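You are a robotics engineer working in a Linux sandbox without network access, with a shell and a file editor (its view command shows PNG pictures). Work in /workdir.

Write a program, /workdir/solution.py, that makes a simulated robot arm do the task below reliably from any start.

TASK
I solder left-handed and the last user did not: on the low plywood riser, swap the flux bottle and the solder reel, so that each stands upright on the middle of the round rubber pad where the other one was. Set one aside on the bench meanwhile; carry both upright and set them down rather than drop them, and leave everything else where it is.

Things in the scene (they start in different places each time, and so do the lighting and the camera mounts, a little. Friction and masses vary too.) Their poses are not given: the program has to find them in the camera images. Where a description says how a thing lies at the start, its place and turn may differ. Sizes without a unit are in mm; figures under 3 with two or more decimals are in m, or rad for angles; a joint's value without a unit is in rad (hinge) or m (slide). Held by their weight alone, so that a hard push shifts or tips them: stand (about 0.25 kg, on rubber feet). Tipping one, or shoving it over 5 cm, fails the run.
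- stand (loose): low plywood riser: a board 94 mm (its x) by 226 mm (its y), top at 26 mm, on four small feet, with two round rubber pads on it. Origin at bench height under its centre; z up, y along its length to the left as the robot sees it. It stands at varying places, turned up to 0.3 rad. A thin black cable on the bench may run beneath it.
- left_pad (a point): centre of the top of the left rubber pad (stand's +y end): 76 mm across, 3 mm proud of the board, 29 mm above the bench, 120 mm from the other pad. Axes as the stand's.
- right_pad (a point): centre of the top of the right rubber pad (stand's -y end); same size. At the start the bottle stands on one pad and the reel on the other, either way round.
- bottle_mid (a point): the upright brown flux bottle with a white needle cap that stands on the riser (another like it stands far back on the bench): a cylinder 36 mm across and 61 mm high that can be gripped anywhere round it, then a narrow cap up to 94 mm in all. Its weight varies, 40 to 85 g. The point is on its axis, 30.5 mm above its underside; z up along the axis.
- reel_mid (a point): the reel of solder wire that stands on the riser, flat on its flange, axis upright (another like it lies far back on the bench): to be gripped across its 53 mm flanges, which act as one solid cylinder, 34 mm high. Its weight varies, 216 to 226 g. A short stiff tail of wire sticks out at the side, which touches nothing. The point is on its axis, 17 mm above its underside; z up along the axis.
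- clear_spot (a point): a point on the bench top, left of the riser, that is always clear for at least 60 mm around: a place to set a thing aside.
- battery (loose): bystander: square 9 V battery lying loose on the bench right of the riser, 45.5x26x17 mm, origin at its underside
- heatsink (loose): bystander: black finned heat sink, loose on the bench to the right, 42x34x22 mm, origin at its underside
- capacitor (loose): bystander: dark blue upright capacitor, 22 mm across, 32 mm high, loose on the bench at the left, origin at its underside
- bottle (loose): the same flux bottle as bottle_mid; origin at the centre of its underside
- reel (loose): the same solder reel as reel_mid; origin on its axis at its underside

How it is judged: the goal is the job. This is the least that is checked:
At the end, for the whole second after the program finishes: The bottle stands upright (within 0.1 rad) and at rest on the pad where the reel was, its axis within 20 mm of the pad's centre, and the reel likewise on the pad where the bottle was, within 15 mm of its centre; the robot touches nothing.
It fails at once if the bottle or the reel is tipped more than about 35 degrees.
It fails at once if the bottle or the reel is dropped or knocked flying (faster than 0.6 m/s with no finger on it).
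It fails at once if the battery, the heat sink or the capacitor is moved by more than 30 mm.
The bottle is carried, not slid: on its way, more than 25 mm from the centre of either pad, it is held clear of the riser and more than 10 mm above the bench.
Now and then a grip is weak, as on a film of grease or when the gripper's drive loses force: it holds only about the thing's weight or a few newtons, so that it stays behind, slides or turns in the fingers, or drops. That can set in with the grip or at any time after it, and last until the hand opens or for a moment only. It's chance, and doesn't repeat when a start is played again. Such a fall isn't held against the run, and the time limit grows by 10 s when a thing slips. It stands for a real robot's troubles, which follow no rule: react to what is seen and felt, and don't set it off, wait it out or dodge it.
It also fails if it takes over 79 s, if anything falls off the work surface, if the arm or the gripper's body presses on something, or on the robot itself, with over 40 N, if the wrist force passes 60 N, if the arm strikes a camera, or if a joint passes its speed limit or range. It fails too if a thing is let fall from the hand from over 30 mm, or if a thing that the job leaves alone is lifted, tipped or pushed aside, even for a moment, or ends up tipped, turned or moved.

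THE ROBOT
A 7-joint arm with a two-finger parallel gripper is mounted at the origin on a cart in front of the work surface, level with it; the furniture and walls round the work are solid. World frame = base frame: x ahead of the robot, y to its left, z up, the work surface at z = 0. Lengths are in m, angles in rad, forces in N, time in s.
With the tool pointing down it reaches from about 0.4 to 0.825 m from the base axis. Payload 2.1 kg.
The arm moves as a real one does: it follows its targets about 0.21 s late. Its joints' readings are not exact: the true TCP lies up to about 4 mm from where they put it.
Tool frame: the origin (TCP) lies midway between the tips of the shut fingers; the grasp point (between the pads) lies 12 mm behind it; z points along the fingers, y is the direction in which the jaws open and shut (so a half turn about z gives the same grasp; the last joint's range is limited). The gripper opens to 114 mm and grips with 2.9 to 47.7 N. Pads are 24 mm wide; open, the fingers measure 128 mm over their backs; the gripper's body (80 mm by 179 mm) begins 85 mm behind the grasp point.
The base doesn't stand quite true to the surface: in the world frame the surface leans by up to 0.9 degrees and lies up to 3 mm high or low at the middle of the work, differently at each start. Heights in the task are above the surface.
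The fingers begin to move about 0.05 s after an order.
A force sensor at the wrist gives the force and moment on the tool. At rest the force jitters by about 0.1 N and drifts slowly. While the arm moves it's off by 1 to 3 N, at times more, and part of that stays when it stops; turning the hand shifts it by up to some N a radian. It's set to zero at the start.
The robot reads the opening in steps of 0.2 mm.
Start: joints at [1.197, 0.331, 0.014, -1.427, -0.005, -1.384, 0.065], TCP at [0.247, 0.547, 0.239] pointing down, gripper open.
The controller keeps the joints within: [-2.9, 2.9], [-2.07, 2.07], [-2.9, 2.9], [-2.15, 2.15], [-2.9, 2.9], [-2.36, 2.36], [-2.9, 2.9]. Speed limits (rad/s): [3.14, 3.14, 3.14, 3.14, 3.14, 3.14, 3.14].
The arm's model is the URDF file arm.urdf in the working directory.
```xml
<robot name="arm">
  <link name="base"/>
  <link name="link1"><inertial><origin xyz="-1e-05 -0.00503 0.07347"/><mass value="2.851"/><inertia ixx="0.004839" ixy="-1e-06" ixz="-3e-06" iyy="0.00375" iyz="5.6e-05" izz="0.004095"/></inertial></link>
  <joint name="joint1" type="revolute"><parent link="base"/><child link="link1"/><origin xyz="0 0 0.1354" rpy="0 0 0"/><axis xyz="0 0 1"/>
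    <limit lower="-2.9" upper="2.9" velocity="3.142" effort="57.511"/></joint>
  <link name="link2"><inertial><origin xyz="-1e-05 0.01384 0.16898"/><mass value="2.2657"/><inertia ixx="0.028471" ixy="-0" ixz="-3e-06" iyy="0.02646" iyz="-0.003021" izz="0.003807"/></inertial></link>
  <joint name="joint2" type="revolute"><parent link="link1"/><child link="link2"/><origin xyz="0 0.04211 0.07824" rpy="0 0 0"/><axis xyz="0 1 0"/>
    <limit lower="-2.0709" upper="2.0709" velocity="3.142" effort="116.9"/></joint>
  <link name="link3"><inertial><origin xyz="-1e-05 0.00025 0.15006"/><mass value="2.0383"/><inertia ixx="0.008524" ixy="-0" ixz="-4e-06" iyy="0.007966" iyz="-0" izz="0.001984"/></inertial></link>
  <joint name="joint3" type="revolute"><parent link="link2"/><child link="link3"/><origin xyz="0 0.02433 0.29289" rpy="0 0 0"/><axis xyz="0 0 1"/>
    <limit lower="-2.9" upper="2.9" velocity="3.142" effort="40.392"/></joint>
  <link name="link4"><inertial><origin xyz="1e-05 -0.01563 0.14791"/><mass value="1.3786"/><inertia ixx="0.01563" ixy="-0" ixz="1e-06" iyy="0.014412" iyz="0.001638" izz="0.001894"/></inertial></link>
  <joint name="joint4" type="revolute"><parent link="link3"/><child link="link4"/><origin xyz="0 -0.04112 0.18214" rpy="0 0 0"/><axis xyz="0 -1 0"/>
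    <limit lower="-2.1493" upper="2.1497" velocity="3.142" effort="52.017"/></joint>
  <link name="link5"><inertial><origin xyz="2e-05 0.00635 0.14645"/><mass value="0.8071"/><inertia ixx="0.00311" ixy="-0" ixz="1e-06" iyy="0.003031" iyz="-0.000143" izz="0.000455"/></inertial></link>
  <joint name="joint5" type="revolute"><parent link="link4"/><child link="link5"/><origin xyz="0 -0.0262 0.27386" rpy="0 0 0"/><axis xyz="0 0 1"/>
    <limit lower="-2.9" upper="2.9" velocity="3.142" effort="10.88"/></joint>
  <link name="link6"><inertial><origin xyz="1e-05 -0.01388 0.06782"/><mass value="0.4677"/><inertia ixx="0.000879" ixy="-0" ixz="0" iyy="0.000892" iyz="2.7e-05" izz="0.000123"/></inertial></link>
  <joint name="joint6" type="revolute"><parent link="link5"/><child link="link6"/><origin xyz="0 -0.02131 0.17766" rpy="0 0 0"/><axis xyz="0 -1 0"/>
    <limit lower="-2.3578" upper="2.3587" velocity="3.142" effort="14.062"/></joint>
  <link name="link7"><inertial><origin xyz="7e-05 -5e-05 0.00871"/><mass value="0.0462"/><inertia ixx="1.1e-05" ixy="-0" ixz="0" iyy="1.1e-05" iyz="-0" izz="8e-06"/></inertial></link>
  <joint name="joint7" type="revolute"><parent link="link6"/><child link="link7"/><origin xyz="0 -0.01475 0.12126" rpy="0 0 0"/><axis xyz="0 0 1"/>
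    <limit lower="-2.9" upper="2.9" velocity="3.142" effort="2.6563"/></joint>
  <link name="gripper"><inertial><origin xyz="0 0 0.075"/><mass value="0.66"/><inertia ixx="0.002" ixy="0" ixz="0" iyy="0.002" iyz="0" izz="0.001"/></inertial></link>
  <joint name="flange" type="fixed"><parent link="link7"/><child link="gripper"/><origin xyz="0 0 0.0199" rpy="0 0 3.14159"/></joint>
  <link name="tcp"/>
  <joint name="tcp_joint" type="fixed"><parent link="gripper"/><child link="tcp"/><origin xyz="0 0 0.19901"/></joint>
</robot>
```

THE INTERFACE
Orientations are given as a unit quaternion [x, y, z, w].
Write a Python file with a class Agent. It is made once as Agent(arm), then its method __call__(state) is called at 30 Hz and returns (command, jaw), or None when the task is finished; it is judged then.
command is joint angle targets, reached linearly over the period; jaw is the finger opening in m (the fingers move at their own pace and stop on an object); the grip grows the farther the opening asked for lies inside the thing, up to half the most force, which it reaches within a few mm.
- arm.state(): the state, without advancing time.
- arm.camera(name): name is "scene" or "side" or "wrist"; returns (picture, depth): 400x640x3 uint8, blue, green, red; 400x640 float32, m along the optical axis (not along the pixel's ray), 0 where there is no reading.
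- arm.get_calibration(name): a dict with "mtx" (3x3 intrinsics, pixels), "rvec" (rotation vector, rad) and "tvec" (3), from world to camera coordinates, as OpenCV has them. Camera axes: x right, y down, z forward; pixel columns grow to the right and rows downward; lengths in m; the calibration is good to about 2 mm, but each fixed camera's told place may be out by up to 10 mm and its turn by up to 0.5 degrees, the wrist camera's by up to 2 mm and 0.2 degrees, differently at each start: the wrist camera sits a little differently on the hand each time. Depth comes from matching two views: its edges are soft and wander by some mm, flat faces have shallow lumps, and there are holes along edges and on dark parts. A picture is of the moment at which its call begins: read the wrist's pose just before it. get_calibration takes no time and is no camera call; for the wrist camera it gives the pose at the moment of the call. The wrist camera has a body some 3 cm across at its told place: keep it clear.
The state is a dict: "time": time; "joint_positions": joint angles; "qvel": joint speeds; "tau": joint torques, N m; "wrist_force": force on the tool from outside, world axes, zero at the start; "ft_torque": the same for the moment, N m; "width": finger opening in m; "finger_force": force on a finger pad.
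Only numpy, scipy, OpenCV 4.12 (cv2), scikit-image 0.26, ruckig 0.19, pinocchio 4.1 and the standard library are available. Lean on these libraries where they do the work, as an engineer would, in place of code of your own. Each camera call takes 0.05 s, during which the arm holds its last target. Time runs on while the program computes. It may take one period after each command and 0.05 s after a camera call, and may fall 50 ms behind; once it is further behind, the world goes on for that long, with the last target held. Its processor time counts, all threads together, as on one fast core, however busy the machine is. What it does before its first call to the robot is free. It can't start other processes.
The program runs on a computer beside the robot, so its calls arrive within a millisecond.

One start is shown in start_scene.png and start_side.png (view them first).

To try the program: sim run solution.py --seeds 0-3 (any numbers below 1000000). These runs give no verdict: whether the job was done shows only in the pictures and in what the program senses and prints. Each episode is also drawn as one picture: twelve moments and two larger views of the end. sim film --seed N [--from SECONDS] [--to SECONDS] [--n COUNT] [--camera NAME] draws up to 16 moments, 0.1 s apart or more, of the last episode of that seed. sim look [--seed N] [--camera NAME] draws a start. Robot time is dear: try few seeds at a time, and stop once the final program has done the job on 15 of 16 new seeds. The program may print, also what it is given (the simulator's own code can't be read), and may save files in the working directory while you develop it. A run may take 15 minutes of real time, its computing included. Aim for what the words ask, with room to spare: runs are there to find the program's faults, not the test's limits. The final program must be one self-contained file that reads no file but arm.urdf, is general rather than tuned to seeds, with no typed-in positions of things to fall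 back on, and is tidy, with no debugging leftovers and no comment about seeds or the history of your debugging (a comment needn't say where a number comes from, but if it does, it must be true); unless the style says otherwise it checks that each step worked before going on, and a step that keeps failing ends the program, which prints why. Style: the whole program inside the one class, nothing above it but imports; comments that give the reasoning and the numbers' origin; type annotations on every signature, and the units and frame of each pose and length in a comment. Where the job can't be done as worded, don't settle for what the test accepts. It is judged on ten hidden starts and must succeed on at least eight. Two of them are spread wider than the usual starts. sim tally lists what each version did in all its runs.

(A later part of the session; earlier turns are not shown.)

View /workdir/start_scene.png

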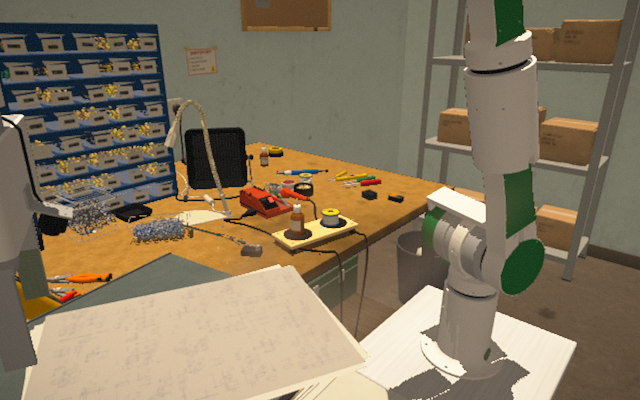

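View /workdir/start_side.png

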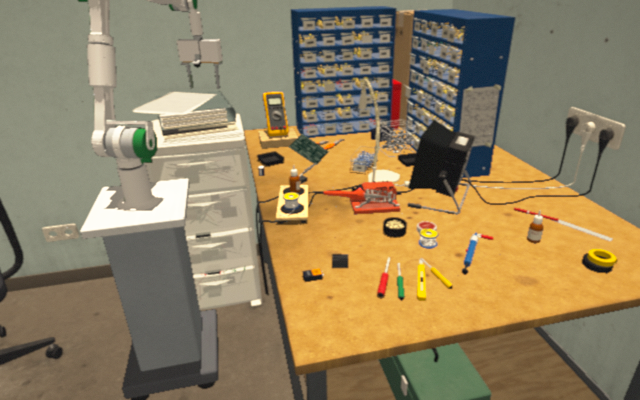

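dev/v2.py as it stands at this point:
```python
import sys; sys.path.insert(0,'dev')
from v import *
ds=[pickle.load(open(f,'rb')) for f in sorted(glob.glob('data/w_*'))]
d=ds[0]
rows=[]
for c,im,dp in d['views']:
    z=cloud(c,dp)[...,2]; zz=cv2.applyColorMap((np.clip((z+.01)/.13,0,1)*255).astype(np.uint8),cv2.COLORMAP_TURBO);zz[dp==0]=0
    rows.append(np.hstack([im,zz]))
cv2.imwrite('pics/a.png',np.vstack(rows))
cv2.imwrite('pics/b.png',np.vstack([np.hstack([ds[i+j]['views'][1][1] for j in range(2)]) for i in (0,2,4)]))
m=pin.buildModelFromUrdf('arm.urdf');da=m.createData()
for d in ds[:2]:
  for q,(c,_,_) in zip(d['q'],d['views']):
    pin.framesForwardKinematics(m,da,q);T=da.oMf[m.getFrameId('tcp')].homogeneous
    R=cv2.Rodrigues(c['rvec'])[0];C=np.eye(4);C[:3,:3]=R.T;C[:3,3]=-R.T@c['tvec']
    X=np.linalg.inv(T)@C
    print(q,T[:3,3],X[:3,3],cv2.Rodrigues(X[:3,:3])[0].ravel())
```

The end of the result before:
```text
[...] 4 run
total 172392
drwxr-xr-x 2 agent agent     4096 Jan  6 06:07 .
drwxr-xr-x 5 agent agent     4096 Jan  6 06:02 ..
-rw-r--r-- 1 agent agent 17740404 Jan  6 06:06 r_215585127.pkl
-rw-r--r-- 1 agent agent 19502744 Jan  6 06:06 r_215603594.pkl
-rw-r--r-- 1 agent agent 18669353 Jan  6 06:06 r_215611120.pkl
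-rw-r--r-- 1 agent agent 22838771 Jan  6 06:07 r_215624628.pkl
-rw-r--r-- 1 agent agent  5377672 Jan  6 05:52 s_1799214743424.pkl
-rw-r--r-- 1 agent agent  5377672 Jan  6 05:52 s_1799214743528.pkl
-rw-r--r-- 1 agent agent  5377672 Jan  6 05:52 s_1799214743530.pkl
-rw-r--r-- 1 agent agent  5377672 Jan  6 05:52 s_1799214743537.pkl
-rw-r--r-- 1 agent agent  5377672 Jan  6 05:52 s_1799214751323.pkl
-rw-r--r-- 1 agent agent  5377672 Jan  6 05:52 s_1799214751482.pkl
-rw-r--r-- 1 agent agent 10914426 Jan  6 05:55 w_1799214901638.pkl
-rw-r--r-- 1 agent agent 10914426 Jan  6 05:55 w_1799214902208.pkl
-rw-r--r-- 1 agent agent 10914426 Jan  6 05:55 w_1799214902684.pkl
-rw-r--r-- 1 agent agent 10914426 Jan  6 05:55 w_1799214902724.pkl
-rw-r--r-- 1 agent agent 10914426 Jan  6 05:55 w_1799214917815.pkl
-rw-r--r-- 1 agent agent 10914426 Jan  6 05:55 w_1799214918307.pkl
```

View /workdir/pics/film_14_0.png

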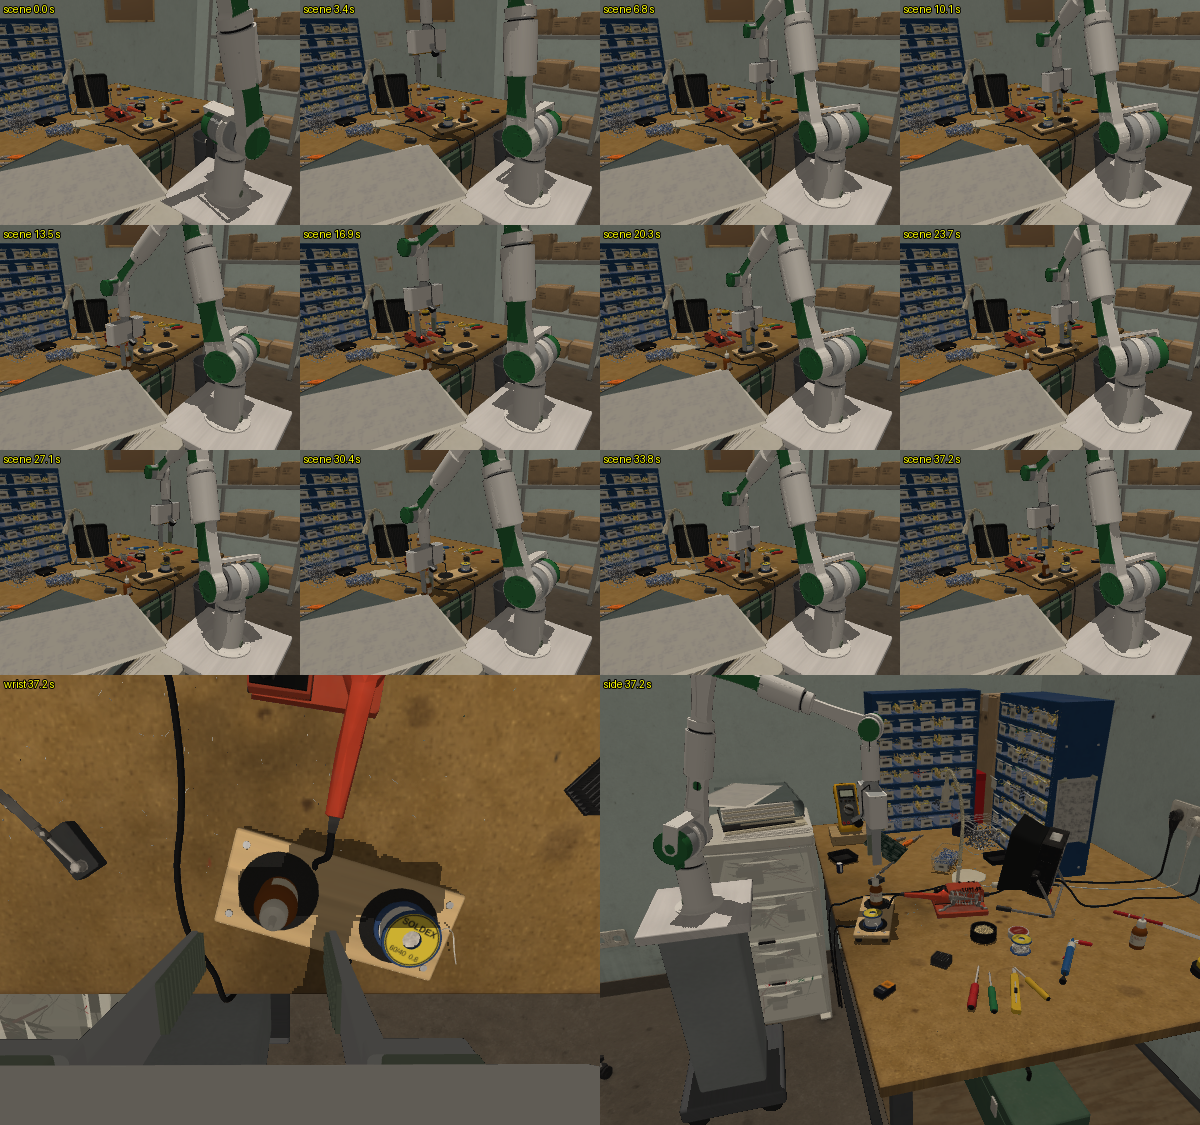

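```bash
cd /workdir; cat > dev/tr.py <<'E'
import sys,pickle,numpy as np,cv2
np.set_printoptions(precision=1,suppress=True,linewidth=200,floatmode='fixed')
d=pickle.load(open(sys.argv[1],'rb'));t0,t1=map(float,sys.argv[2:4]);k=int(sys.argv[4]) if len(sys.argv)>4 else 2
L=[(st['time'],'cmd %s meas %s F %s ff %.1f w %.1f jaw %.0f'%(c*1000,m*1000,st['wrist_force'],st['finger_force'],st['width']*1000,j*1000)) for st,c,m,j in d['log'][::k]]
L+=[(t,'    SEE %s %s base %s axis %s'%(n,r,b*1000,a*100)) for t,n,r,b,a in d['ev']]
for t,s in sorted(L):
    if t0<=t<=t1: print('%.2f'%t,s)
ims=[(p[0]['time'],cv2.imdecode(p[2],1)) for p in d['pics'] if t0<=p[0]['time']<=t1]
ims=ims[::max(1,-(-len(ims)//12))]
ims=[cv2.putText(i[40:360,130:510].copy(),'%.2f'%t,(5,20),0,.7,(0,255,0),2) for t,i in ims]
while len(ims)%4: ims.append(ims[0]*0)
if ims: cv2.imwrite('pics/a.png',np.vstack([np.hstack(ims[i:i+4]) for i in range(0,len(ims),4)]))
E
python dev/tr.py data/r_215624628.pkl 7 26 3;python dev/tr.py data/r_215624628.pkl 29 33 2
```

View /workdir/pics/a.png

```text
7.07 cmd [ 514.5 -207.3   88.8] meas [ 515.8 -207.7  129.6] F [ 1.2 -0.9  0.2] ff 0.0 w 65.9 jaw 66
7.17 cmd [ 514.5 -207.3   71.0] meas [ 515.8 -207.7  112.7] F [0.3 0.0 0.7] ff 0.0 w 65.9 jaw 66
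7.27 cmd [ 514.5 -207.3   56.9] meas [ 515.8 -207.7   95.1] F [ 2.3 -1.5  0.5] ff 0.0 w 65.9 jaw 66
7.37 cmd [ 514.5 -207.3   49.7] meas [ 515.7 -207.6   78.1] F [ 2.2 -0.3  0.2] ff 0.0 w 65.9 jaw 66
7.47 cmd [ 514.5 -207.3   48.5] meas [ 515.3 -207.5   64.3] F [ 2.4 -1.0 -0.2] ff 0.0 w 65.9 jaw 66
7.57 cmd [ 514.5 -207.3   48.5] meas [ 514.9 -207.4   55.6] F [ 1.5 -0.9 -0.3] ff 0.0 w 65.9 jaw 66
7.67 cmd [ 514.5 -207.3   48.5] meas [ 514.8 -207.4   51.6] F [ 1.1 -0.5 -0.3] ff 0.0 w 65.9 jaw 66
7.77 cmd [ 514.5 -207.3   48.5] meas [ 514.8 -207.4   49.9] F [ 1.7 -0.5  0.0] ff 0.0 w 65.9 jaw 66
7.87 cmd [ 514.5 -207.3   48.5] meas [ 514.8 -207.3   49.3] F [ 1.5 -0.7 -0.2] ff 0.0 w 65.9 jaw 26
7.97 cmd [ 514.5 -207.3   48.5] meas [ 514.7 -207.3   48.9] F [ 1.7 -0.4 -0.1] ff 0.0 w 63.1 jaw 26
8.07 cmd [ 514.5 -207.3   48.5] meas [ 514.6 -207.3   48.7] F [ 1.6 -0.5  0.0] ff 0.0 w 51.3 jaw 26
8.17 cmd [ 514.5 -207.3   48.5] meas [ 514.6 -207.0   48.6] F [1.6 0.3 0.6] ff 0.4 w 38.0 jaw 26
8.27 cmd [ 514.5 -207.3   48.5] meas [ 514.1 -206.9   48.6] F [ 1.4 -0.3  0.3] ff 23.8 w 35.2 jaw 26
8.30     SEE bottle True base [ 0.2  1.0 20.3] axis [  -0.8    0.3 -100.0]
8.42 cmd [ 514.5 -207.3   49.1] meas [ 514.1 -206.9   48.6] F [ 1.6 -0.2  0.3] ff 23.8 w 35.2 jaw 26
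8.52     SEE bottle True base [ 0.2  1.0 20.3] axis [  -0.6    0.4 -100.0]
8.52 cmd [ 514.5 -207.3   53.1] meas [ 514.1 -206.9   48.6] F [ 1.6 -0.1  0.2] ff 23.8 w 35.2 jaw 26
8.67 cmd [ 514.5 -207.3   60.8] meas [ 514.0 -206.9   48.6] F [ 2.7 -0.4 -0.4] ff 23.8 w 35.2 jaw 26
8.73     SEE bottle True base [-0.3  0.8 20.3] axis [   0.1    0.6 -100.0]
8.82 cmd [ 514.5 -207.3   69.4] meas [ 509.9 -205.8   52.4] F [ 1.4 -0.3 -0.6] ff 23.8 w 35.2 jaw 26
8.92 cmd [ 514.5 -207.3   75.2] meas [ 511.6 -206.3   58.8] F [ 1.6 -0.2 -1.0] ff 23.8 w 35.2 jaw 26
8.95     SEE bottle True base [-0.0  1.0 20.3] axis [  -0.1    0.4 -100.0]
9.07 cmd [ 514.5 -207.3   77.0] meas [ 514.6 -207.3   69.0] F [ 1.5 -0.6 -0.5] ff 23.8 w 35.2 jaw 26
9.17     SEE bottle True base [ 0.3  1.3 20.3] axis [  -0.7   -0.1 -100.0]
9.17 cmd [ 514.5 -207.3   77.1] meas [ 514.6 -207.3   73.1] F [ 1.5 -0.2  0.1] ff 23.8 w 35.2 jaw 26
9.32 cmd [ 514.5 -207.3   77.1] meas [ 514.5 -207.3   76.0] F [ 1.6 -0.5 -0.4] ff 23.8 w 35.2 jaw 26
9.42     SEE bottle True base [-0.1  1.0 20.4] axis [   0.2    0.3 -100.0]
9.42 cmd [ 514.5 -207.3   77.1] meas [ 514.5 -207.2   76.6] F [ 1.7 -0.4 -0.5] ff 23.8 w 35.2 jaw 26
9.57 cmd [ 514.1 -206.0   76.3] meas [ 514.5 -207.1   76.9] F [ 1.6 -0.6 -0.6] ff 23.8 w 35.2 jaw 26
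9.63     SEE bottle True base [ 0.2  1.4 20.4] axis [  -0.6   -0.4 -100.0]
9.72 cmd [ 513.1 -201.8   73.1] meas [ 514.5 -207.1   77.1] F [ 1.8 -0.4 -0.7] ff 23.8 w 35.2 jaw 26
9.82 cmd [ 511.5 -194.9   67.1] meas [ 515.7 -206.9   77.2] F [ 1.8 -0.8 -0.6] ff 23.8 w 35.2 jaw 26
9.85     SEE bottle True base [-0.0  1.2 20.4] axis [   0.0    0.0 -100.0]
9.97 cmd [ 508.9 -184.3   63.4] meas [ 513.5 -201.2   72.1] F [ 1.2 -0.5 -1.0] ff 23.8 w 35.2 jaw 26
10.07     SEE bottle True base [-0.0  1.2 20.3] axis [  -0.2    0.1 -100.0]
10.07 cmd [ 506.0 -172.6   63.3] meas [ 511.7 -195.4   68.2] F [ 1.7 -1.0 -0.2] ff 23.8 w 35.2 jaw 26
10.22 cmd [ 503.2 -160.9   63.3] meas [ 508.4 -183.0   64.7] F [ 2.1 -0.7 -0.9] ff 23.8 w 35.2 jaw 26
10.28     SEE bottle True base [ 0.0  1.2 20.3] axis [  -0.3    0.0 -100.0]
10.37 cmd [ 500.4 -149.3   63.3] meas [ 505.5 -169.0   63.8] F [ 0.9 -0.7 -0.5] ff 23.8 w 35.2 jaw 26
10.47 cmd [ 497.5 -137.6   63.2] meas [ 503.6 -160.9   63.6] F [ 2.0  0.1 -1.1] ff 23.8 w 35.2 jaw 26
10.50     SEE bottle True base [ 0.2  1.2 20.4] axis [  -0.5   -0.0 -100.0]
10.62 cmd [ 494.7 -126.1   61.2] meas [ 500.0 -146.7   63.4] F [ 1.8  0.4 -1.1] ff 23.8 w 35.2 jaw 26
10.72     SEE bottle True base [ 0.0  1.2 20.4] axis [  -0.2   -0.0 -100.0]
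10.72 cmd [ 492.0 -114.7   58.9] meas [ 498.1 -139.0   63.0] F [ 2.1 -0.8 -1.0] ff 23.8 w 35.2 jaw 26
10.87 cmd [ 489.7 -105.4   51.9] meas [ 494.6 -125.1   61.0] F [ 1.6 -1.0 -1.0] ff 23.8 w 35.2 jaw 26
10.93     SEE bottle True base [ 0.2  1.1 20.3] axis [  -0.7    0.2 -100.0]
11.02 cmd [487.5 -96.3  44.4] meas [ 491.8 -112.6   55.9] F [ 1.4 -0.4  0.1] ff 23.8 w 35.2 jaw 26
11.12 cmd [484.7 -85.0  42.2] meas [ 490.0 -106.0   51.4] F [ 2.2 -0.9 -0.5] ff 23.8 w 35.2 jaw 26
11.15     SEE bottle True base [ 0.1  1.3 20.3] axis [  -0.4    0.0 -100.0]
11.27 cmd [481.9 -73.3  42.2] meas [486.6 -93.6  45.1] F [ 1.3  0.6 -1.4] ff 23.8 w 35.2 jaw 26
11.37     SEE bottle True base [ 0.1  1.3 20.3] axis [  -0.3   -0.0 -100.0]
11.37 cmd [479.1 -61.7  41.3] meas [484.8 -86.1  43.3] F [ 1.4 -0.5 -1.3] ff 23.8 w 35.2 jaw 26
11.52 cmd [476.5 -51.0  36.9] meas [481.9 -71.9  42.3] F [ 1.9 -0.3 -0.9] ff 23.8 w 35.2 jaw 26
11.58     SEE bottle True base [-0.2  1.1 20.2] axis [   0.1    0.0 -100.0]
11.67 cmd [474.2 -41.6  35.5] meas [478.7 -58.7  39.5] F [ 1.9  0.2 -0.0] ff 23.8 w 35.2 jaw 26
11.77 cmd [472.8 -35.9  35.5] meas [476.7 -51.3  37.4] F [ 0.9 -1.1 -1.0] ff 23.9 w 35.2 jaw 26
11.80     SEE bottle True base [ 0.3  1.0 20.3] axis [  -0.7    0.4 -100.0]
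11.92 cmd [472.3 -34.0  35.5] meas [474.3 -41.4  36.1] F [ 1.9 -0.8 -0.5] ff 23.8 w 35.2 jaw 26
12.02     SEE bottle True base [-0.1  1.2 20.3] axis [  -0.2   -0.1 -100.0]
12.02 cmd [472.3 -34.0  35.5] meas [473.4 -37.6  35.8] F [ 1.8 -0.6 -0.4] ff 23.8 w 35.2 jaw 26
12.17 cmd [472.3 -34.0  35.5] meas [472.7 -34.9  35.6] F [ 1.7 -0.7 -0.7] ff 23.8 w 35.2 jaw 26
12.20     SEE bottle True base [-0.1  1.2 20.3] axis [  -0.2   -0.1 -100.0]
12.32 cmd [472.3 -34.0  34.9] meas [472.5 -34.3  35.6] F [ 1.5 -0.6 -0.8] ff 23.8 w 35.2 jaw 26
12.42 cmd [472.4 -33.9  31.2] meas [472.4 -34.1  35.5] F [ 1.7 -0.7 -0.8] ff 23.8 w 35.2 jaw 26
12.52 cmd [472.5 -33.8  26.6] meas [472.8 -34.0  35.1] F [ 1.4 -0.8 -0.9] ff 23.8 w 35.2 jaw 26
12.62 cmd [472.6 -33.8  24.7] meas [473.3 -33.9  33.1] F [ 1.8 -0.8 -0.3] ff 23.8 w 35.2 jaw 26
12.72 cmd [472.6 -33.8  24.7] meas [473.0 -33.8  29.5] F [ 1.8 -0.2 -0.7] ff 23.8 w 35.2 jaw 26
12.82 cmd [472.6 -33.8  24.7] meas [472.8 -33.8  27.0] F [ 1.5 -0.2 -0.5] ff 23.8 w 35.2 jaw 26
12.92 cmd [472.6 -33.8  24.7] meas [472.7 -33.7  25.7] F [ 1.6 -0.6 -0.8] ff 23.8 w 35.2 jaw 26
13.02 cmd [472.6 -33.8  24.3] meas [472.7 -33.7  25.2] F [ 1.6 -0.7 -0.7] ff 23.8 w 35.2 jaw 26
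13.12 cmd [472.6 -33.8  23.4] meas [472.7 -33.7  24.8] F [ 1.6 -0.5 -1.0] ff 23.8 w 35.2 jaw 26
13.22 cmd [472.6 -33.8  22.4] meas [472.7 -33.7  24.3] F [ 1.5 -0.8 -1.0] ff 23.8 w 35.2 jaw 26
13.32 cmd [472.6 -33.8  21.4] meas [472.7 -33.7  23.5] F [ 1.9 -0.5 -1.0] ff 23.8 w 35.2 jaw 26
13.42 cmd [472.6 -33.8  20.4] meas [472.6 -33.7  22.6] F [ 1.6 -0.8 -0.8] ff 23.8 w 35.2 jaw 26
13.52 cmd [472.6 -33.8  19.4] meas [472.6 -33.7  21.7] F [ 1.5 -0.7 -0.8] ff 23.8 w 35.2 jaw 26
13.62 cmd [472.6 -33.8  18.4] meas [472.6 -33.7  20.7] F [ 1.5 -0.4 -0.9] ff 23.8 w 35.2 jaw 26
13.72 cmd [472.6 -33.8  17.4] meas [472.6 -33.7  19.7] F [ 1.6 -0.8 -1.0] ff 23.8 w 35.2 jaw 26
13.82 cmd [472.6 -33.7  19.6] meas [472.6 -33.6  19.5] F [ 1.6 -0.5  1.4] ff 0.0 w 35.6 jaw 66
13.92 cmd [472.6 -33.7  19.6] meas [473.0 -33.6  18.9] F [ 1.7 -0.7  0.3] ff 0.0 w 45.4 jaw 66
14.02 cmd [472.6 -33.7  19.6] meas [472.7 -33.6  18.9] F [ 1.8 -0.7  0.3] ff 0.0 w 58.5 jaw 66
14.12 cmd [472.6 -33.7  19.6] meas [472.4 -33.6  18.9] F [ 1.5 -0.6  0.3] ff 0.0 w 65.0 jaw 66
14.22 cmd [472.6 -33.7  19.6] meas [472.2 -33.6  18.9] F [ 1.4 -0.7  0.2] ff 0.0 w 65.9 jaw 66
14.32 cmd [472.6 -33.7  20.0] meas [472.1 -33.6  18.9] F [ 1.6 -0.8  0.1] ff 0.0 w 65.9 jaw 66
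14.42 cmd [472.6 -33.7  24.7] meas [472.0 -33.6  18.9] F [ 1.8 -0.8  0.1] ff 0.0 w 65.9 jaw 66
14.52 cmd [472.6 -33.7  36.3] meas [470.9 -33.6  19.1] F [ 1.5 -0.2 -0.1] ff 0.0 w 65.9 jaw 66
14.62 cmd [472.6 -33.7  53.5] meas [469.5 -33.6  23.3] F [ 1.9 -0.5 -0.3] ff 0.0 w 65.9 jaw 66
14.72 cmd [472.6 -33.7  71.5] meas [470.8 -33.5  34.0] F [ 2.1  0.3 -0.1] ff 0.0 w 65.9 jaw 66
14.82 cmd [472.6 -33.7  89.5] meas [471.9 -33.3  48.9] F [ 1.4 -1.4 -0.3] ff 0.0 w 65.9 jaw 66
14.92 cmd [472.6 -33.7 107.5] meas [472.2 -33.1  65.4] F [ 2.5 -0.7 -0.6] ff 0.0 w 65.9 jaw 66
15.02 cmd [472.6 -33.7 125.5] meas [472.4 -32.9  82.8] F [2.4 0.9 0.6] ff 0.0 w 65.9 jaw 66
15.12 cmd [472.6 -33.7 143.2] meas [472.5 -32.7 100.6] F [ 1.3 -0.3 -0.2] ff 0.0 w 65.9 jaw 66
15.22 cmd [472.6 -33.7 157.0] meas [472.5 -32.5 118.4] F [ 0.1 -0.9 -0.0] ff 0.0 w 65.9 jaw 66
15.32 cmd [472.6 -33.7 163.9] meas [472.7 -32.2 135.4] F [ 1.9 -1.3 -1.1] ff 0.0 w 65.9 jaw 66
15.42 cmd [472.6 -33.7 165.0] meas [472.7 -32.2 149.2] F [ 1.8 -0.8 -0.1] ff 0.0 w 65.9 jaw 66
15.52 cmd [472.6 -33.7 165.0] meas [472.7 -32.4 157.8] F [ 1.1 -0.7 -0.7] ff 0.0 w 65.9 jaw 66
15.62 cmd [472.6 -33.7 165.0] meas [472.5 -32.8 161.8] F [ 1.5 -0.1 -0.5] ff 0.0 w 65.9 jaw 66
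15.72 cmd [472.6 -33.7 165.0] meas [472.4 -33.2 163.4] F [ 1.5 -0.6 -0.2] ff 0.0 w 65.9 jaw 66
15.82 cmd [472.7 -34.0 164.6] meas [472.5 -33.7 163.7] F [ 1.7 -0.7 -0.1] ff 0.0 w 65.9 jaw 83
15.97 cmd [472.9 -38.6 164.6] meas [472.6 -33.9 164.2] F [ 1.4 -0.6 -0.1] ff 0.0 w 69.0 jaw 83
16.07 cmd [473.7 -54.6 164.6] meas [472.7 -34.8 164.4] F [ 1.3 -0.3 -0.1] ff 0.0 w 79.7 jaw 83
16.17 cmd [475.0 -82.5 164.6] meas [473.1 -40.3 165.3] F [ 1.7 -0.5 -0.7] ff 0.0 w 82.7 jaw 83
16.27 cmd [ 476.9 -122.1  164.7] meas [474.0 -54.3 166.2] F [ 2.0 -0.1  0.4] ff 0.0 w 82.9 jaw 83
16.37 cmd [ 479.1 -166.9  164.8] meas [475.5 -78.4 166.4] F [1.6 1.2 0.2] ff 0.0 w 82.9 jaw 83
16.47 cmd [ 481.2 -211.8  164.8] meas [ 477.1 -112.4  166.7] F [3.4 0.5 0.3] ff 0.0 w 82.9 jaw 83
16.57 cmd [ 483.3 -256.0  164.9] meas [ 479.6 -152.4  166.9] F [ 2.6  0.4 -2.3] ff 0.0 w 82.9 jaw 83
16.67 cmd [ 485.0 -291.9  164.9] meas [ 482.2 -195.1  167.1] F [ 1.6 -0.6 -0.0] ff 0.0 w 82.9 jaw 83
16.77 cmd [ 486.2 -315.9  165.0] meas [ 485.5 -238.2  167.2] F [ 1.1 -0.4  1.0] ff 0.0 w 82.9 jaw 83
16.87 cmd [ 486.7 -327.9  165.0] meas [ 484.9 -276.8  167.2] F [ 1.0 -1.9 -0.7] ff 0.0 w 82.9 jaw 83
16.97 cmd [ 486.8 -329.8  165.0] meas [ 483.1 -305.9  167.2] F [ 2.9 -1.0  1.0] ff 0.0 w 82.9 jaw 83
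17.07 cmd [ 486.8 -329.8  165.0] meas [ 482.9 -321.9  166.9] F [ 2.0 -1.2  0.6] ff 0.0 w 82.9 jaw 83
17.17 cmd [ 486.8 -329.8  165.0] meas [ 484.7 -327.0  166.2] F [ 2.4 -1.1  0.1] ff 0.0 w 82.9 jaw 83
17.27 cmd [ 486.8 -329.8  165.0] meas [ 487.9 -325.8  165.7] F [ 2.4 -0.2  0.6] ff 0.0 w 82.9 jaw 83
17.37 cmd [ 486.8 -329.8  165.0] meas [ 488.3 -326.8  165.4] F [ 1.1 -0.7  0.4] ff 0.0 w 82.9 jaw 83
17.47 cmd [ 486.8 -329.8  165.0] meas [ 488.3 -327.4  165.2] F [ 1.4 -0.5 -0.3] ff 0.0 w 82.9 jaw 83
17.57 cmd [ 486.8 -329.8  165.0] meas [ 488.0 -328.0  165.1] F [ 1.4 -0.7 -0.3] ff 0.0 w 82.9 jaw 83
17.67 cmd [ 486.8 -329.8  165.0] meas [ 487.8 -328.4  165.0] F [ 1.3 -0.5 -0.3] ff 0.0 w 82.9 jaw 83
17.77 cmd [ 486.8 -329.8  165.0] meas [ 487.6 -328.8  165.0] F [ 1.6 -0.3 -0.6] ff 0.0 w 82.9 jaw 83
17.92 cmd [ 486.8 -329.2  166.5] meas [ 486.9 -329.0  166.5] F [ 1.9 -0.7 -0.4] ff 0.0 w 82.9 jaw 83
18.02 cmd [ 487.0 -329.0  166.5] meas [ 486.7 -329.2  166.5] F [ 1.9 -0.5 -0.2] ff 0.0 w 82.9 jaw 83
18.12 cmd [ 487.0 -329.0  165.3] meas [ 486.7 -329.4  166.5] F [ 1.7 -0.7 -0.3] ff 0.0 w 82.9 jaw 83
18.22 cmd [ 487.0 -329.0  158.3] meas [ 486.9 -329.3  166.3] F [ 1.2 -1.0 -0.1] ff 0.0 w 82.9 jaw 83
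18.32 cmd [ 487.0 -329.0  144.4] meas [ 487.2 -329.4  165.3] F [ 1.1 -0.3  0.2] ff 0.0 w 82.9 jaw 83
18.42 cmd [ 487.0 -329.0  126.6] meas [ 489.0 -330.4  159.8] F [ 2.1 -0.6  0.9] ff 0.0 w 82.9 jaw 83
18.52 cmd [ 487.0 -329.0  108.6] meas [ 488.6 -330.2  147.4] F [ 2.4 -1.9 -0.3] ff 0.0 w 82.9 jaw 83
18.62 cmd [ 487.0 -329.0   90.6] meas [ 488.0 -329.9  131.5] F [ 1.2 -0.1  1.0] ff 0.0 w 82.9 jaw 83
18.72 cmd [ 487.0 -329.0   72.6] meas [ 488.0 -329.8  114.5] F [ 2.0 -0.6  0.1] ff 0.0 w 82.9 jaw 83
18.82 cmd [ 487.0 -329.0   55.1] meas [ 488.0 -329.9   96.9] F [ 2.0  0.3 -0.1] ff 0.0 w 82.9 jaw 83
18.92 cmd [ 487.0 -329.0   42.1] meas [ 488.0 -329.9   79.1] F [ 0.8 -0.0 -0.1] ff 0.0 w 82.9 jaw 83
19.02 cmd [ 487.0 -329.0   36.2] meas [ 487.7 -329.8   62.4] F [ 1.4  0.6 -0.4] ff 0.0 w 82.9 jaw 83
19.12 cmd [ 487.0 -329.0   35.5] meas [ 487.2 -329.7   49.3] F [ 1.5 -0.3 -1.0] ff 0.0 w 82.9 jaw 83
19.22 cmd [ 487.0 -329.0   35.5] meas [ 486.9 -329.6   41.6] F [ 2.0 -0.6 -0.2] ff 0.0 w 82.9 jaw 83
19.32 cmd [ 487.0 -329.0   35.5] meas [ 486.9 -329.7   38.1] F [ 1.8 -0.9 -0.0] ff 0.0 w 82.9 jaw 83
19.42 cmd [ 487.0 -329.0   35.5] meas [ 486.9 -329.8   36.8] F [ 1.9 -0.8  0.4] ff 0.0 w 82.9 jaw 83
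19.52 cmd [ 487.0 -329.0   35.5] meas [ 487.0 -329.6   36.2] F [ 2.0 -0.7 -0.1] ff 0.0 w 82.9 jaw 43
19.62 cmd [ 487.0 -329.0   35.5] meas [ 487.0 -329.3   35.9] F [ 1.9 -0.4  0.3] ff 0.0 w 80.2 jaw 43
19.72 cmd [ 487.0 -329.0   35.5] meas [ 487.1 -329.2   35.7] F [ 2.1 -0.7  0.3] ff 0.0 w 68.3 jaw 43
19.82 cmd [ 487.0 -329.0   35.5] meas [ 487.1 -328.9   35.6] F [ 2.6 -0.6  0.5] ff 0.9 w 55.0 jaw 43
19.92 cmd [ 487.0 -329.0   35.5] meas [ 486.6 -328.6   35.6] F [ 1.7 -0.7  0.3] ff 23.8 w 52.2 jaw 43
19.95     SEE reel True base [1.5 0.5 6.3] axis [  -0.1   -0.1 -100.0]
20.07 cmd [ 487.0 -329.0   36.1] meas [ 486.6 -328.6   35.6] F [ 1.5 -0.7  0.5] ff 23.8 w 52.2 jaw 43
20.17     SEE reel True base [1.4 0.8 6.3] axis [  -0.3   -0.1 -100.0]
20.17 cmd [ 487.0 -329.0   40.0] meas [ 486.6 -328.6   35.6] F [ 1.6 -0.8  0.5] ff 23.8 w 52.2 jaw 43
20.32 cmd [ 487.0 -329.0   45.5] meas [ 486.6 -328.6   35.6] F [ 2.0 -0.9  0.3] ff 23.8 w 52.2 jaw 43
20.38     SEE reel True base [1.3 0.8 6.4] axis [  -0.3   -0.1 -100.0]
20.47 cmd [ 487.0 -329.0   48.9] meas [ 483.1 -326.5   37.6] F [ 1.7 -0.1 -2.2] ff 23.8 w 52.2 jaw 43
20.57 cmd [ 487.0 -329.0   49.3] meas [ 483.4 -326.7   41.7] F [ 1.8 -0.4 -1.5] ff 23.8 w 52.2 jaw 43
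20.60     SEE reel True base [1.4 0.6 6.3] axis [  -0.1   -0.4 -100.0]
20.72 cmd [ 487.0 -329.0   49.3] meas [ 487.3 -328.9   46.8] F [ 1.6 -1.5 -1.9] ff 23.8 w 52.2 jaw 43
20.82 cmd [ 487.0 -329.0   49.3] meas [ 486.9 -328.7   48.0] F [ 1.3 -1.0 -2.5] ff 23.8 w 52.2 jaw 43
20.85     SEE reel True base [1.4 0.9 6.3] axis [   0.0   -0.3 -100.0]
20.97 cmd [ 487.1 -328.3   49.3] meas [ 487.1 -328.8   48.8] F [ 1.5 -0.7 -2.0] ff 23.8 w 52.2 jaw 43
21.07     SEE reel True base [1.5 0.5 6.4] axis [  -0.1   -0.4 -100.0]
21.07 cmd [ 487.6 -324.3   49.3] meas [ 487.1 -328.8   49.1] F [ 1.7 -0.7 -1.9] ff 23.8 w 52.2 jaw 43
21.22 cmd [ 488.7 -316.4   49.3] meas [ 487.8 -328.1   49.9] F [ 2.2 -1.2 -1.9] ff 23.8 w 52.2 jaw 43
21.28     SEE reel True base [1.4 1.0 6.3] axis [   0.0   -0.1 -100.0]
21.37 cmd [ 490.1 -305.2   49.3] meas [ 488.8 -323.6   50.8] F [ 2.4  0.1 -1.3] ff 23.8 w 52.2 jaw 43
21.47 cmd [ 491.7 -293.3   49.3] meas [ 488.9 -317.5   50.2] F [ 2.1 -1.4 -2.2] ff 23.8 w 52.2 jaw 43
21.50     SEE reel True base [1.5 0.7 6.4] axis [   0.0   -0.1 -100.0]
21.62 cmd [ 493.3 -281.4   50.1] meas [ 490.8 -302.8   49.8] F [ 0.8 -0.7 -1.5] ff 23.8 w 52.2 jaw 43
21.72     SEE reel True base [1.4 0.8 6.4] axis [  -0.0   -0.3 -100.0]
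21.72 cmd [ 494.6 -271.5   56.4] meas [ 492.7 -293.1   49.7] F [ 1.5 -1.2 -2.5] ff 23.8 w 52.2 jaw 43
21.87 cmd [ 495.7 -263.0   64.8] meas [ 493.5 -279.7   52.3] F [ 2.6  0.2 -2.4] ff 23.8 w 52.2 jaw 43
21.93     SEE reel True base [1.5 0.8 6.4] axis [  -0.2   -0.3 -100.0]
22.02 cmd [ 496.8 -254.3   73.0] meas [ 494.9 -269.4   59.7] F [ 1.6 -1.3 -1.5] ff 23.8 w 52.2 jaw 43
22.12 cmd [ 498.2 -243.7   78.2] meas [ 496.0 -263.5   65.3] F [ 2.0  0.1 -2.8] ff 23.8 w 52.2 jaw 43
22.15     SEE reel True base [1.4 0.7 6.3] axis [  -0.1   -0.3 -100.0]
22.27 cmd [ 499.7 -231.9   79.7] meas [ 497.5 -252.6   73.6] F [ 1.5 -0.4 -0.6] ff 23.8 w 52.2 jaw 43
22.37     SEE reel True base [1.4 0.7 6.3] axis [   0.0   -0.1 -100.0]
22.37 cmd [ 501.3 -220.2   78.6] meas [ 498.6 -244.7   76.8] F [ 1.8 -0.5 -1.5] ff 23.8 w 52.2 jaw 43
22.52 cmd [ 502.5 -210.5   73.6] meas [ 500.2 -230.6   78.8] F [ 1.7 -0.8 -2.5] ff 23.8 w 52.2 jaw 43
22.58     SEE reel True base [1.5 0.9 6.3] axis [  -0.1   -0.3 -100.0]
22.67 cmd [ 503.4 -204.1   69.9] meas [ 501.5 -218.0   76.1] F [ 1.7  0.2 -2.1] ff 23.8 w 52.2 jaw 43
22.77 cmd [ 503.8 -201.1   68.2] meas [ 502.3 -211.6   73.4] F [ 1.8 -0.6 -1.8] ff 23.8 w 52.2 jaw 43
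22.80     SEE reel True base [1.5 0.9 6.3] axis [  -0.1   -0.3 -100.0]
22.92 cmd [ 503.8 -200.8   68.0] meas [ 503.2 -204.7   70.3] F [ 1.1 -0.3 -2.0] ff 23.8 w 52.2 jaw 43
23.02 cmd [ 503.8 -200.8   68.0] meas [ 503.6 -202.6   69.3] F [ 1.8 -0.4 -2.5] ff 23.8 w 52.2 jaw 43
23.12 cmd [ 503.8 -200.8   68.0] meas [ 503.7 -201.7   68.8] F [ 1.5 -0.6 -2.2] ff 23.8 w 52.2 jaw 43
23.18     SEE reel True base [1.2 1.0 6.3] axis [  -0.1   -0.1 -100.0]
23.27 cmd [ 503.8 -200.8   67.8] meas [ 503.8 -201.3   68.6] F [ 1.4 -0.7 -2.1] ff 23.8 w 52.2 jaw 43
23.37 cmd [ 503.8 -200.7   65.1] meas [ 503.8 -201.2   68.5] F [ 1.4 -0.8 -2.0] ff 23.8 w 52.2 jaw 43
23.47 cmd [ 503.9 -200.6   58.5] meas [ 504.0 -201.2   68.3] F [ 1.7 -0.5 -1.9] ff 23.8 w 52.2 jaw 43
23.57 cmd [ 504.0 -200.5   49.8] meas [ 504.4 -201.2   66.2] F [ 1.1 -0.6 -2.0] ff 23.8 w 52.2 jaw 43
23.67 cmd [ 504.1 -200.4   42.8] meas [ 504.3 -201.0   60.3] F [ 0.6 -0.6 -3.0] ff 23.8 w 52.2 jaw 43
23.77 cmd [ 504.1 -200.3   39.6] meas [ 504.1 -200.7   52.8] F [ 1.3 -0.5 -3.0] ff 23.8 w 52.2 jaw 43
23.87 cmd [ 504.1 -200.3   39.3] meas [ 503.9 -200.3   46.2] F [ 1.1 -0.0 -2.4] ff 23.8 w 52.2 jaw 43
23.97 cmd [ 504.1 -200.3   39.3] meas [ 503.9 -200.2   42.3] F [ 1.0 -0.6 -2.2] ff 23.8 w 52.2 jaw 43
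24.07 cmd [ 504.1 -200.3   39.3] meas [ 504.1 -200.2   40.5] F [ 1.5 -0.8 -2.3] ff 23.8 w 52.2 jaw 43
24.17 cmd [ 504.1 -200.3   39.0] meas [ 504.2 -200.2   39.9] F [ 1.2 -0.8 -2.0] ff 23.8 w 52.2 jaw 43
24.27 cmd [ 504.1 -200.3   38.0] meas [ 504.3 -200.2   39.5] F [ 1.4 -0.9 -2.0] ff 23.8 w 52.2 jaw 43
24.37 cmd [ 504.1 -200.3   37.0] meas [ 504.3 -200.2   39.0] F [ 1.3 -0.9 -2.0] ff 23.8 w 52.2 jaw 43
24.47 cmd [ 504.1 -200.3   36.0] meas [ 504.2 -200.2   38.2] F [ 1.6 -0.4 -2.5] ff 23.8 w 52.2 jaw 43
24.57 cmd [ 504.1 -200.3   35.0] meas [ 504.2 -200.2   37.3] F [ 1.5 -0.6 -2.5] ff 23.8 w 52.2 jaw 43
24.67 cmd [ 504.1 -200.3   34.0] meas [ 504.1 -200.3   36.3] F [ 1.6 -0.7 -2.3] ff 23.8 w 52.2 jaw 43
24.77 cmd [ 504.1 -200.3   35.9] meas [ 504.1 -200.3   35.9] F [ 1.5 -0.2  1.9] ff 23.8 w 52.2 jaw 83
24.87 cmd [ 504.1 -200.3   35.9] meas [ 504.3 -200.4   35.6] F [ 1.8 -1.1 -0.2] ff 0.0 w 58.5 jaw 83
24.97 cmd [ 504.1 -200.3   35.9] meas [ 504.7 -200.6   35.7] F [ 1.7 -0.6  0.2] ff 0.0 w 71.1 jaw 83
25.07 cmd [ 504.1 -200.3   35.9] meas [ 504.6 -200.5   35.6] F [ 1.8 -0.7 -0.0] ff 0.0 w 81.1 jaw 83
25.17 cmd [ 504.1 -200.3   35.9] meas [ 504.4 -200.4   35.6] F [ 1.9 -0.9 -0.1] ff 0.0 w 82.7 jaw 83
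25.27 cmd [ 504.1 -200.3   36.0] meas [ 504.2 -200.3   35.6] F [ 1.8 -0.6  0.0] ff 0.0 w 82.9 jaw 83
25.37 cmd [ 504.1 -200.3   38.7] meas [ 504.1 -200.3   35.6] F [ 1.9 -0.6  0.0] ff 0.0 w 82.9 jaw 83
25.47 cmd [ 504.1 -200.3   48.0] meas [ 503.6 -200.2   35.6] F [ 2.1 -0.6 -0.2] ff 0.0 w 82.9 jaw 83
25.57 cmd [ 504.1 -200.3   63.8] meas [ 501.5 -199.5   36.9] F [ 2.0 -0.2 -0.6] ff 0.0 w 82.9 jaw 83
25.67 cmd [ 504.1 -200.3   81.8] meas [ 500.7 -199.1   45.0] F [ 2.7 -0.3 -0.4] ff 0.0 w 82.9 jaw 83
25.77 cmd [ 504.1 -200.3   99.8] meas [ 502.9 -199.7   59.3] F [ 1.6 -0.3  0.2] ff 0.0 w 82.9 jaw 83
25.87 cmd [ 504.1 -200.3  117.8] meas [ 503.9 -199.8   75.8] F [ 2.3 -0.3 -0.1] ff 0.0 w 82.9 jaw 83
25.97 cmd [ 504.1 -200.3  135.8] meas [ 504.1 -199.7   93.0] F [ 1.3 -1.2 -0.0] ff 0.0 w 82.9 jaw 83
29.04 cmd [472.3 -36.1  41.0] meas [473.3 -36.1  83.4] F [ 1.2 -0.5 -0.9] ff 0.0 w 65.9 jaw 66
29.11 cmd [472.3 -36.1  31.0] meas [473.3 -36.1  71.5] F [ 1.4 -0.9 -1.0] ff 0.0 w 65.9 jaw 66
29.18 cmd [472.3 -36.1  24.2] meas [473.3 -36.1  59.7] F [-0.2 -2.0 -0.1] ff 0.0 w 65.9 jaw 66
29.24 cmd [472.3 -36.1  20.4] meas [473.1 -36.1  48.6] F [ 1.4  0.6 -0.4] ff 0.0 w 65.9 jaw 66
29.31 cmd [472.3 -36.1  19.4] meas [472.9 -36.1  39.0] F [ 1.0 -0.3 -0.4] ff 0.0 w 65.9 jaw 66
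29.38 cmd [472.3 -36.1  19.3] meas [472.6 -36.1  31.6] F [ 1.2 -1.0 -0.6] ff 0.0 w 65.9 jaw 66
29.44 cmd [472.3 -36.1  19.3] meas [472.5 -36.1  26.5] F [ 1.1 -0.2 -0.4] ff 0.0 w 65.9 jaw 66
29.51 cmd [472.3 -36.1  19.3] meas [472.5 -36.1  23.5] F [ 1.7  0.0 -0.1] ff 0.0 w 65.9 jaw 66
29.57 cmd [472.3 -36.1  19.3] meas [472.6 -36.1  21.8] F [ 1.9 -0.7 -0.1] ff 0.0 w 65.9 jaw 66
29.64 cmd [472.3 -36.1  19.3] meas [472.6 -36.1  20.8] F [ 1.2 -0.5  0.0] ff 0.0 w 65.9 jaw 66
29.71 cmd [472.3 -36.1  19.3] meas [472.6 -36.1  20.3] F [ 1.2 -0.6  0.2] ff 0.0 w 65.9 jaw 26
29.77 cmd [472.3 -36.1  19.3] meas [472.6 -36.1  19.9] F [ 0.9 -0.7  0.1] ff 0.0 w 65.5 jaw 26
29.84 cmd [472.3 -36.1  19.3] meas [472.6 -36.1  19.7] F [ 1.1 -0.9  0.4] ff 0.0 w 59.6 jaw 26
29.91 cmd [472.3 -36.1  19.3] meas [472.5 -36.1  19.6] F [ 1.1 -0.8  0.5] ff 0.0 w 51.3 jaw 26
29.98 cmd [472.3 -36.1  19.3] meas [472.5 -36.1  19.5] F [ 1.3 -0.9  0.3] ff 0.0 w 42.6 jaw 26
30.04 cmd [472.3 -36.1  19.3] meas [472.5 -36.0  19.5] F [ 1.6 -0.8  0.4] ff 23.9 w 35.2 jaw 26
30.11 cmd [472.3 -36.1  19.3] meas [472.5 -36.1  19.5] F [ 1.3 -0.4  0.8] ff 23.9 w 35.2 jaw 26
30.14     SEE bottle True base [ 0.5  1.0 20.5] axis [  -0.8    0.4 -100.0]
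30.23 cmd [472.3 -36.1  19.5] meas [472.5 -36.0  19.5] F [ 1.5 -0.6  1.0] ff 23.8 w 35.2 jaw 26
30.29 cmd [472.3 -36.1  20.9] meas [472.5 -36.0  19.4] F [ 1.6 -0.4  0.7] ff 4.2 w 35.4 jaw 26
30.36     SEE bottle True base [ 0.3  1.1 20.5] axis [  -0.6    0.3 -100.0]
30.36 cmd [472.3 -36.1  23.9] meas [472.5 -36.1  19.4] F [ 1.4 -0.5  0.6] ff 3.1 w 35.4 jaw 26
30.48 cmd [472.3 -36.1  28.0] meas [471.8 -36.1  19.4] F [ 1.7 -0.4  0.4] ff 3.1 w 35.4 jaw 26
30.54 cmd [472.3 -36.1  32.0] meas [470.6 -36.0  19.7] F [ 2.0 -0.2 -0.2] ff 3.1 w 35.4 jaw 26
30.57     SEE bottle True base [ 1.2  1.1 21.4] axis [  -0.6    0.1 -100.0]
30.66 cmd [472.3 -36.1  34.7] meas [469.0 -36.0  23.5] F [ 1.8 -0.4 -0.1] ff 3.1 w 35.4 jaw 26
30.73 cmd [472.3 -36.1  35.7] meas [469.7 -36.0  26.6] F [ 2.2 -0.3 -0.4] ff 3.1 w 35.4 jaw 26
30.79     SEE bottle True base [ 0.9  1.2 30.6] axis [  -1.0    0.2 -100.0]
30.79 cmd [470.5 -36.0  29.5] meas [471.5 -36.0  32.8] F [ 1.7 -0.7 -0.1] ff 3.1 w 35.4 jaw 66
30.84     SEE bottle True base [ 0.7  1.3 32.5] axis [  -1.7   -0.0 -100.0]
30.89     SEE bottle True base [-0.2  1.2 33.8] axis [  -0.6    0.1 -100.0]
31.01 cmd [470.5 -36.0  29.5] meas [472.0 -36.0  34.5] F [ 1.6 -0.8  0.2] ff 0.0 w 35.9 jaw 66
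31.07 cmd [470.5 -36.0  29.5] meas [472.0 -36.0  34.5] F [ 1.7 -0.4 -0.3] ff 0.0 w 41.9 jaw 66
31.14 cmd [470.5 -36.0  29.5] meas [472.4 -36.0  34.3] F [ 1.4 -0.2  0.3] ff 0.0 w 50.1 jaw 66
31.21 cmd [470.5 -36.0  29.5] meas [473.4 -36.0  33.7] F [ 1.3 -0.9 -0.1] ff 0.0 w 58.9 jaw 66
31.27 cmd [470.5 -36.0  29.5] meas [473.7 -36.0  33.0] F [ 1.3 -1.1  0.3] ff 0.0 w 64.3 jaw 66
31.34 cmd [470.5 -36.0  29.5] meas [472.9 -36.0  32.0] F [ 1.9 -0.6  0.4] ff 0.0 w 65.5 jaw 66
31.41 cmd [470.5 -36.0  29.5] meas [472.2 -36.0  31.3] F [ 1.8 -0.4 -0.4] ff 0.0 w 65.9 jaw 66
31.48 cmd [470.5 -36.0  29.6] meas [471.7 -36.0  30.7] F [ 2.0 -0.5 -0.3] ff 0.0 w 65.9 jaw 66
31.54 cmd [470.5 -36.0  30.7] meas [471.3 -36.0  30.3] F [ 1.5 -0.9  0.3] ff 0.0 w 65.9 jaw 66
31.61 cmd [470.5 -36.0  34.6] meas [471.1 -36.0  30.1] F [ 1.6 -0.8 -0.1] ff 0.0 w 65.9 jaw 66
31.68 cmd [470.5 -36.0  41.6] meas [471.1 -36.0  30.1] F [ 1.8 -0.8 -0.2] ff 0.0 w 65.9 jaw 66
31.74 cmd [470.5 -36.0  51.6] meas [469.4 -36.0  30.2] F [ 2.2 -1.1 -0.6] ff 0.0 w 65.9 jaw 66
31.81 cmd [470.5 -36.0  63.4] meas [467.3 -35.9  32.6] F [ 1.3 -0.6 -0.9] ff 0.0 w 65.9 jaw 66
31.88 cmd [470.5 -36.0  75.4] meas [466.4 -35.9  38.6] F [ 1.5 -0.5 -0.2] ff 0.0 w 65.9 jaw 66
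31.94 cmd [470.5 -36.0  87.4] meas [467.5 -35.9  47.6] F [ 2.7 -0.2 -0.4] ff 0.0 w 65.9 jaw 66
32.01 cmd [470.5 -36.0  99.4] meas [469.5 -35.9  57.9] F [ 2.5 -1.3  0.1] ff 0.0 w 65.9 jaw 66
32.08 cmd [470.5 -36.0 111.4] meas [469.6 -35.7  68.8] F [ 1.3 -0.7 -0.5] ff 0.0 w 65.9 jaw 66
32.14 cmd [470.5 -36.0 123.4] meas [469.8 -35.6  80.1] F [ 2.0 -2.0 -0.7] ff 0.0 w 65.9 jaw 66
32.21 cmd [470.5 -36.0 135.4] meas [469.9 -35.4  91.8] F [ 2.8  0.2 -0.7] ff 0.0 w 65.9 jaw 66
32.27 cmd [470.5 -36.0 146.8] meas [470.0 -35.3 103.6] F [ 2.4  0.2 -0.7] ff 0.0 w 65.9 jaw 66
32.34 cmd [470.5 -36.0 155.8] meas [470.1 -35.3 115.4] F [3.0 0.2 0.9] ff 0.0 w 65.9 jaw 66
32.41 cmd [470.5 -36.0 161.7] meas [470.2 -35.3 127.1] F [ 1.5 -1.1 -0.8] ff 0.0 w 65.9 jaw 66
32.48 cmd [470.5 -36.0 164.5] meas [470.3 -35.3 137.9] F [ 2.0 -0.3  0.3] ff 0.0 w 65.9 jaw 66
32.54 cmd [470.5 -36.0 165.0] meas [470.3 -35.3 146.9] F [ 1.4 -0.5  0.5] ff 0.0 w 65.9 jaw 66
32.61 cmd [470.5 -36.0 165.0] meas [470.4 -35.4 153.8] F [ 2.2 -0.6  0.5] ff 0.0 w 65.9 jaw 66
32.67 cmd [470.5 -36.0 165.0] meas [470.4 -35.5 158.3] F [ 1.3 -0.4  0.5] ff 0.0 w 65.9 jaw 66
32.74 cmd [470.5 -36.0 165.0] meas [470.3 -35.6 161.0] F [ 1.6 -0.5 -0.6] ff 0.0 w 65.9 jaw 66
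32.81 cmd [470.5 -36.0 165.0] meas [470.2 -35.8 162.5] F [ 1.9 -0.5 -0.4] ff 0.0 w 65.9 jaw 66
32.88 cmd [470.5 -36.0 165.0] meas [470.2 -35.9 163.4] F [ 1.5 -0.7 -0.5] ff 0.0 w 65.9 jaw 66
32.94 cmd [470.5 -36.0 165.0] meas [470.2 -36.0 164.0] F [ 1.9 -0.6 -0.5] ff 0.0 w 65.9 jaw 66
```

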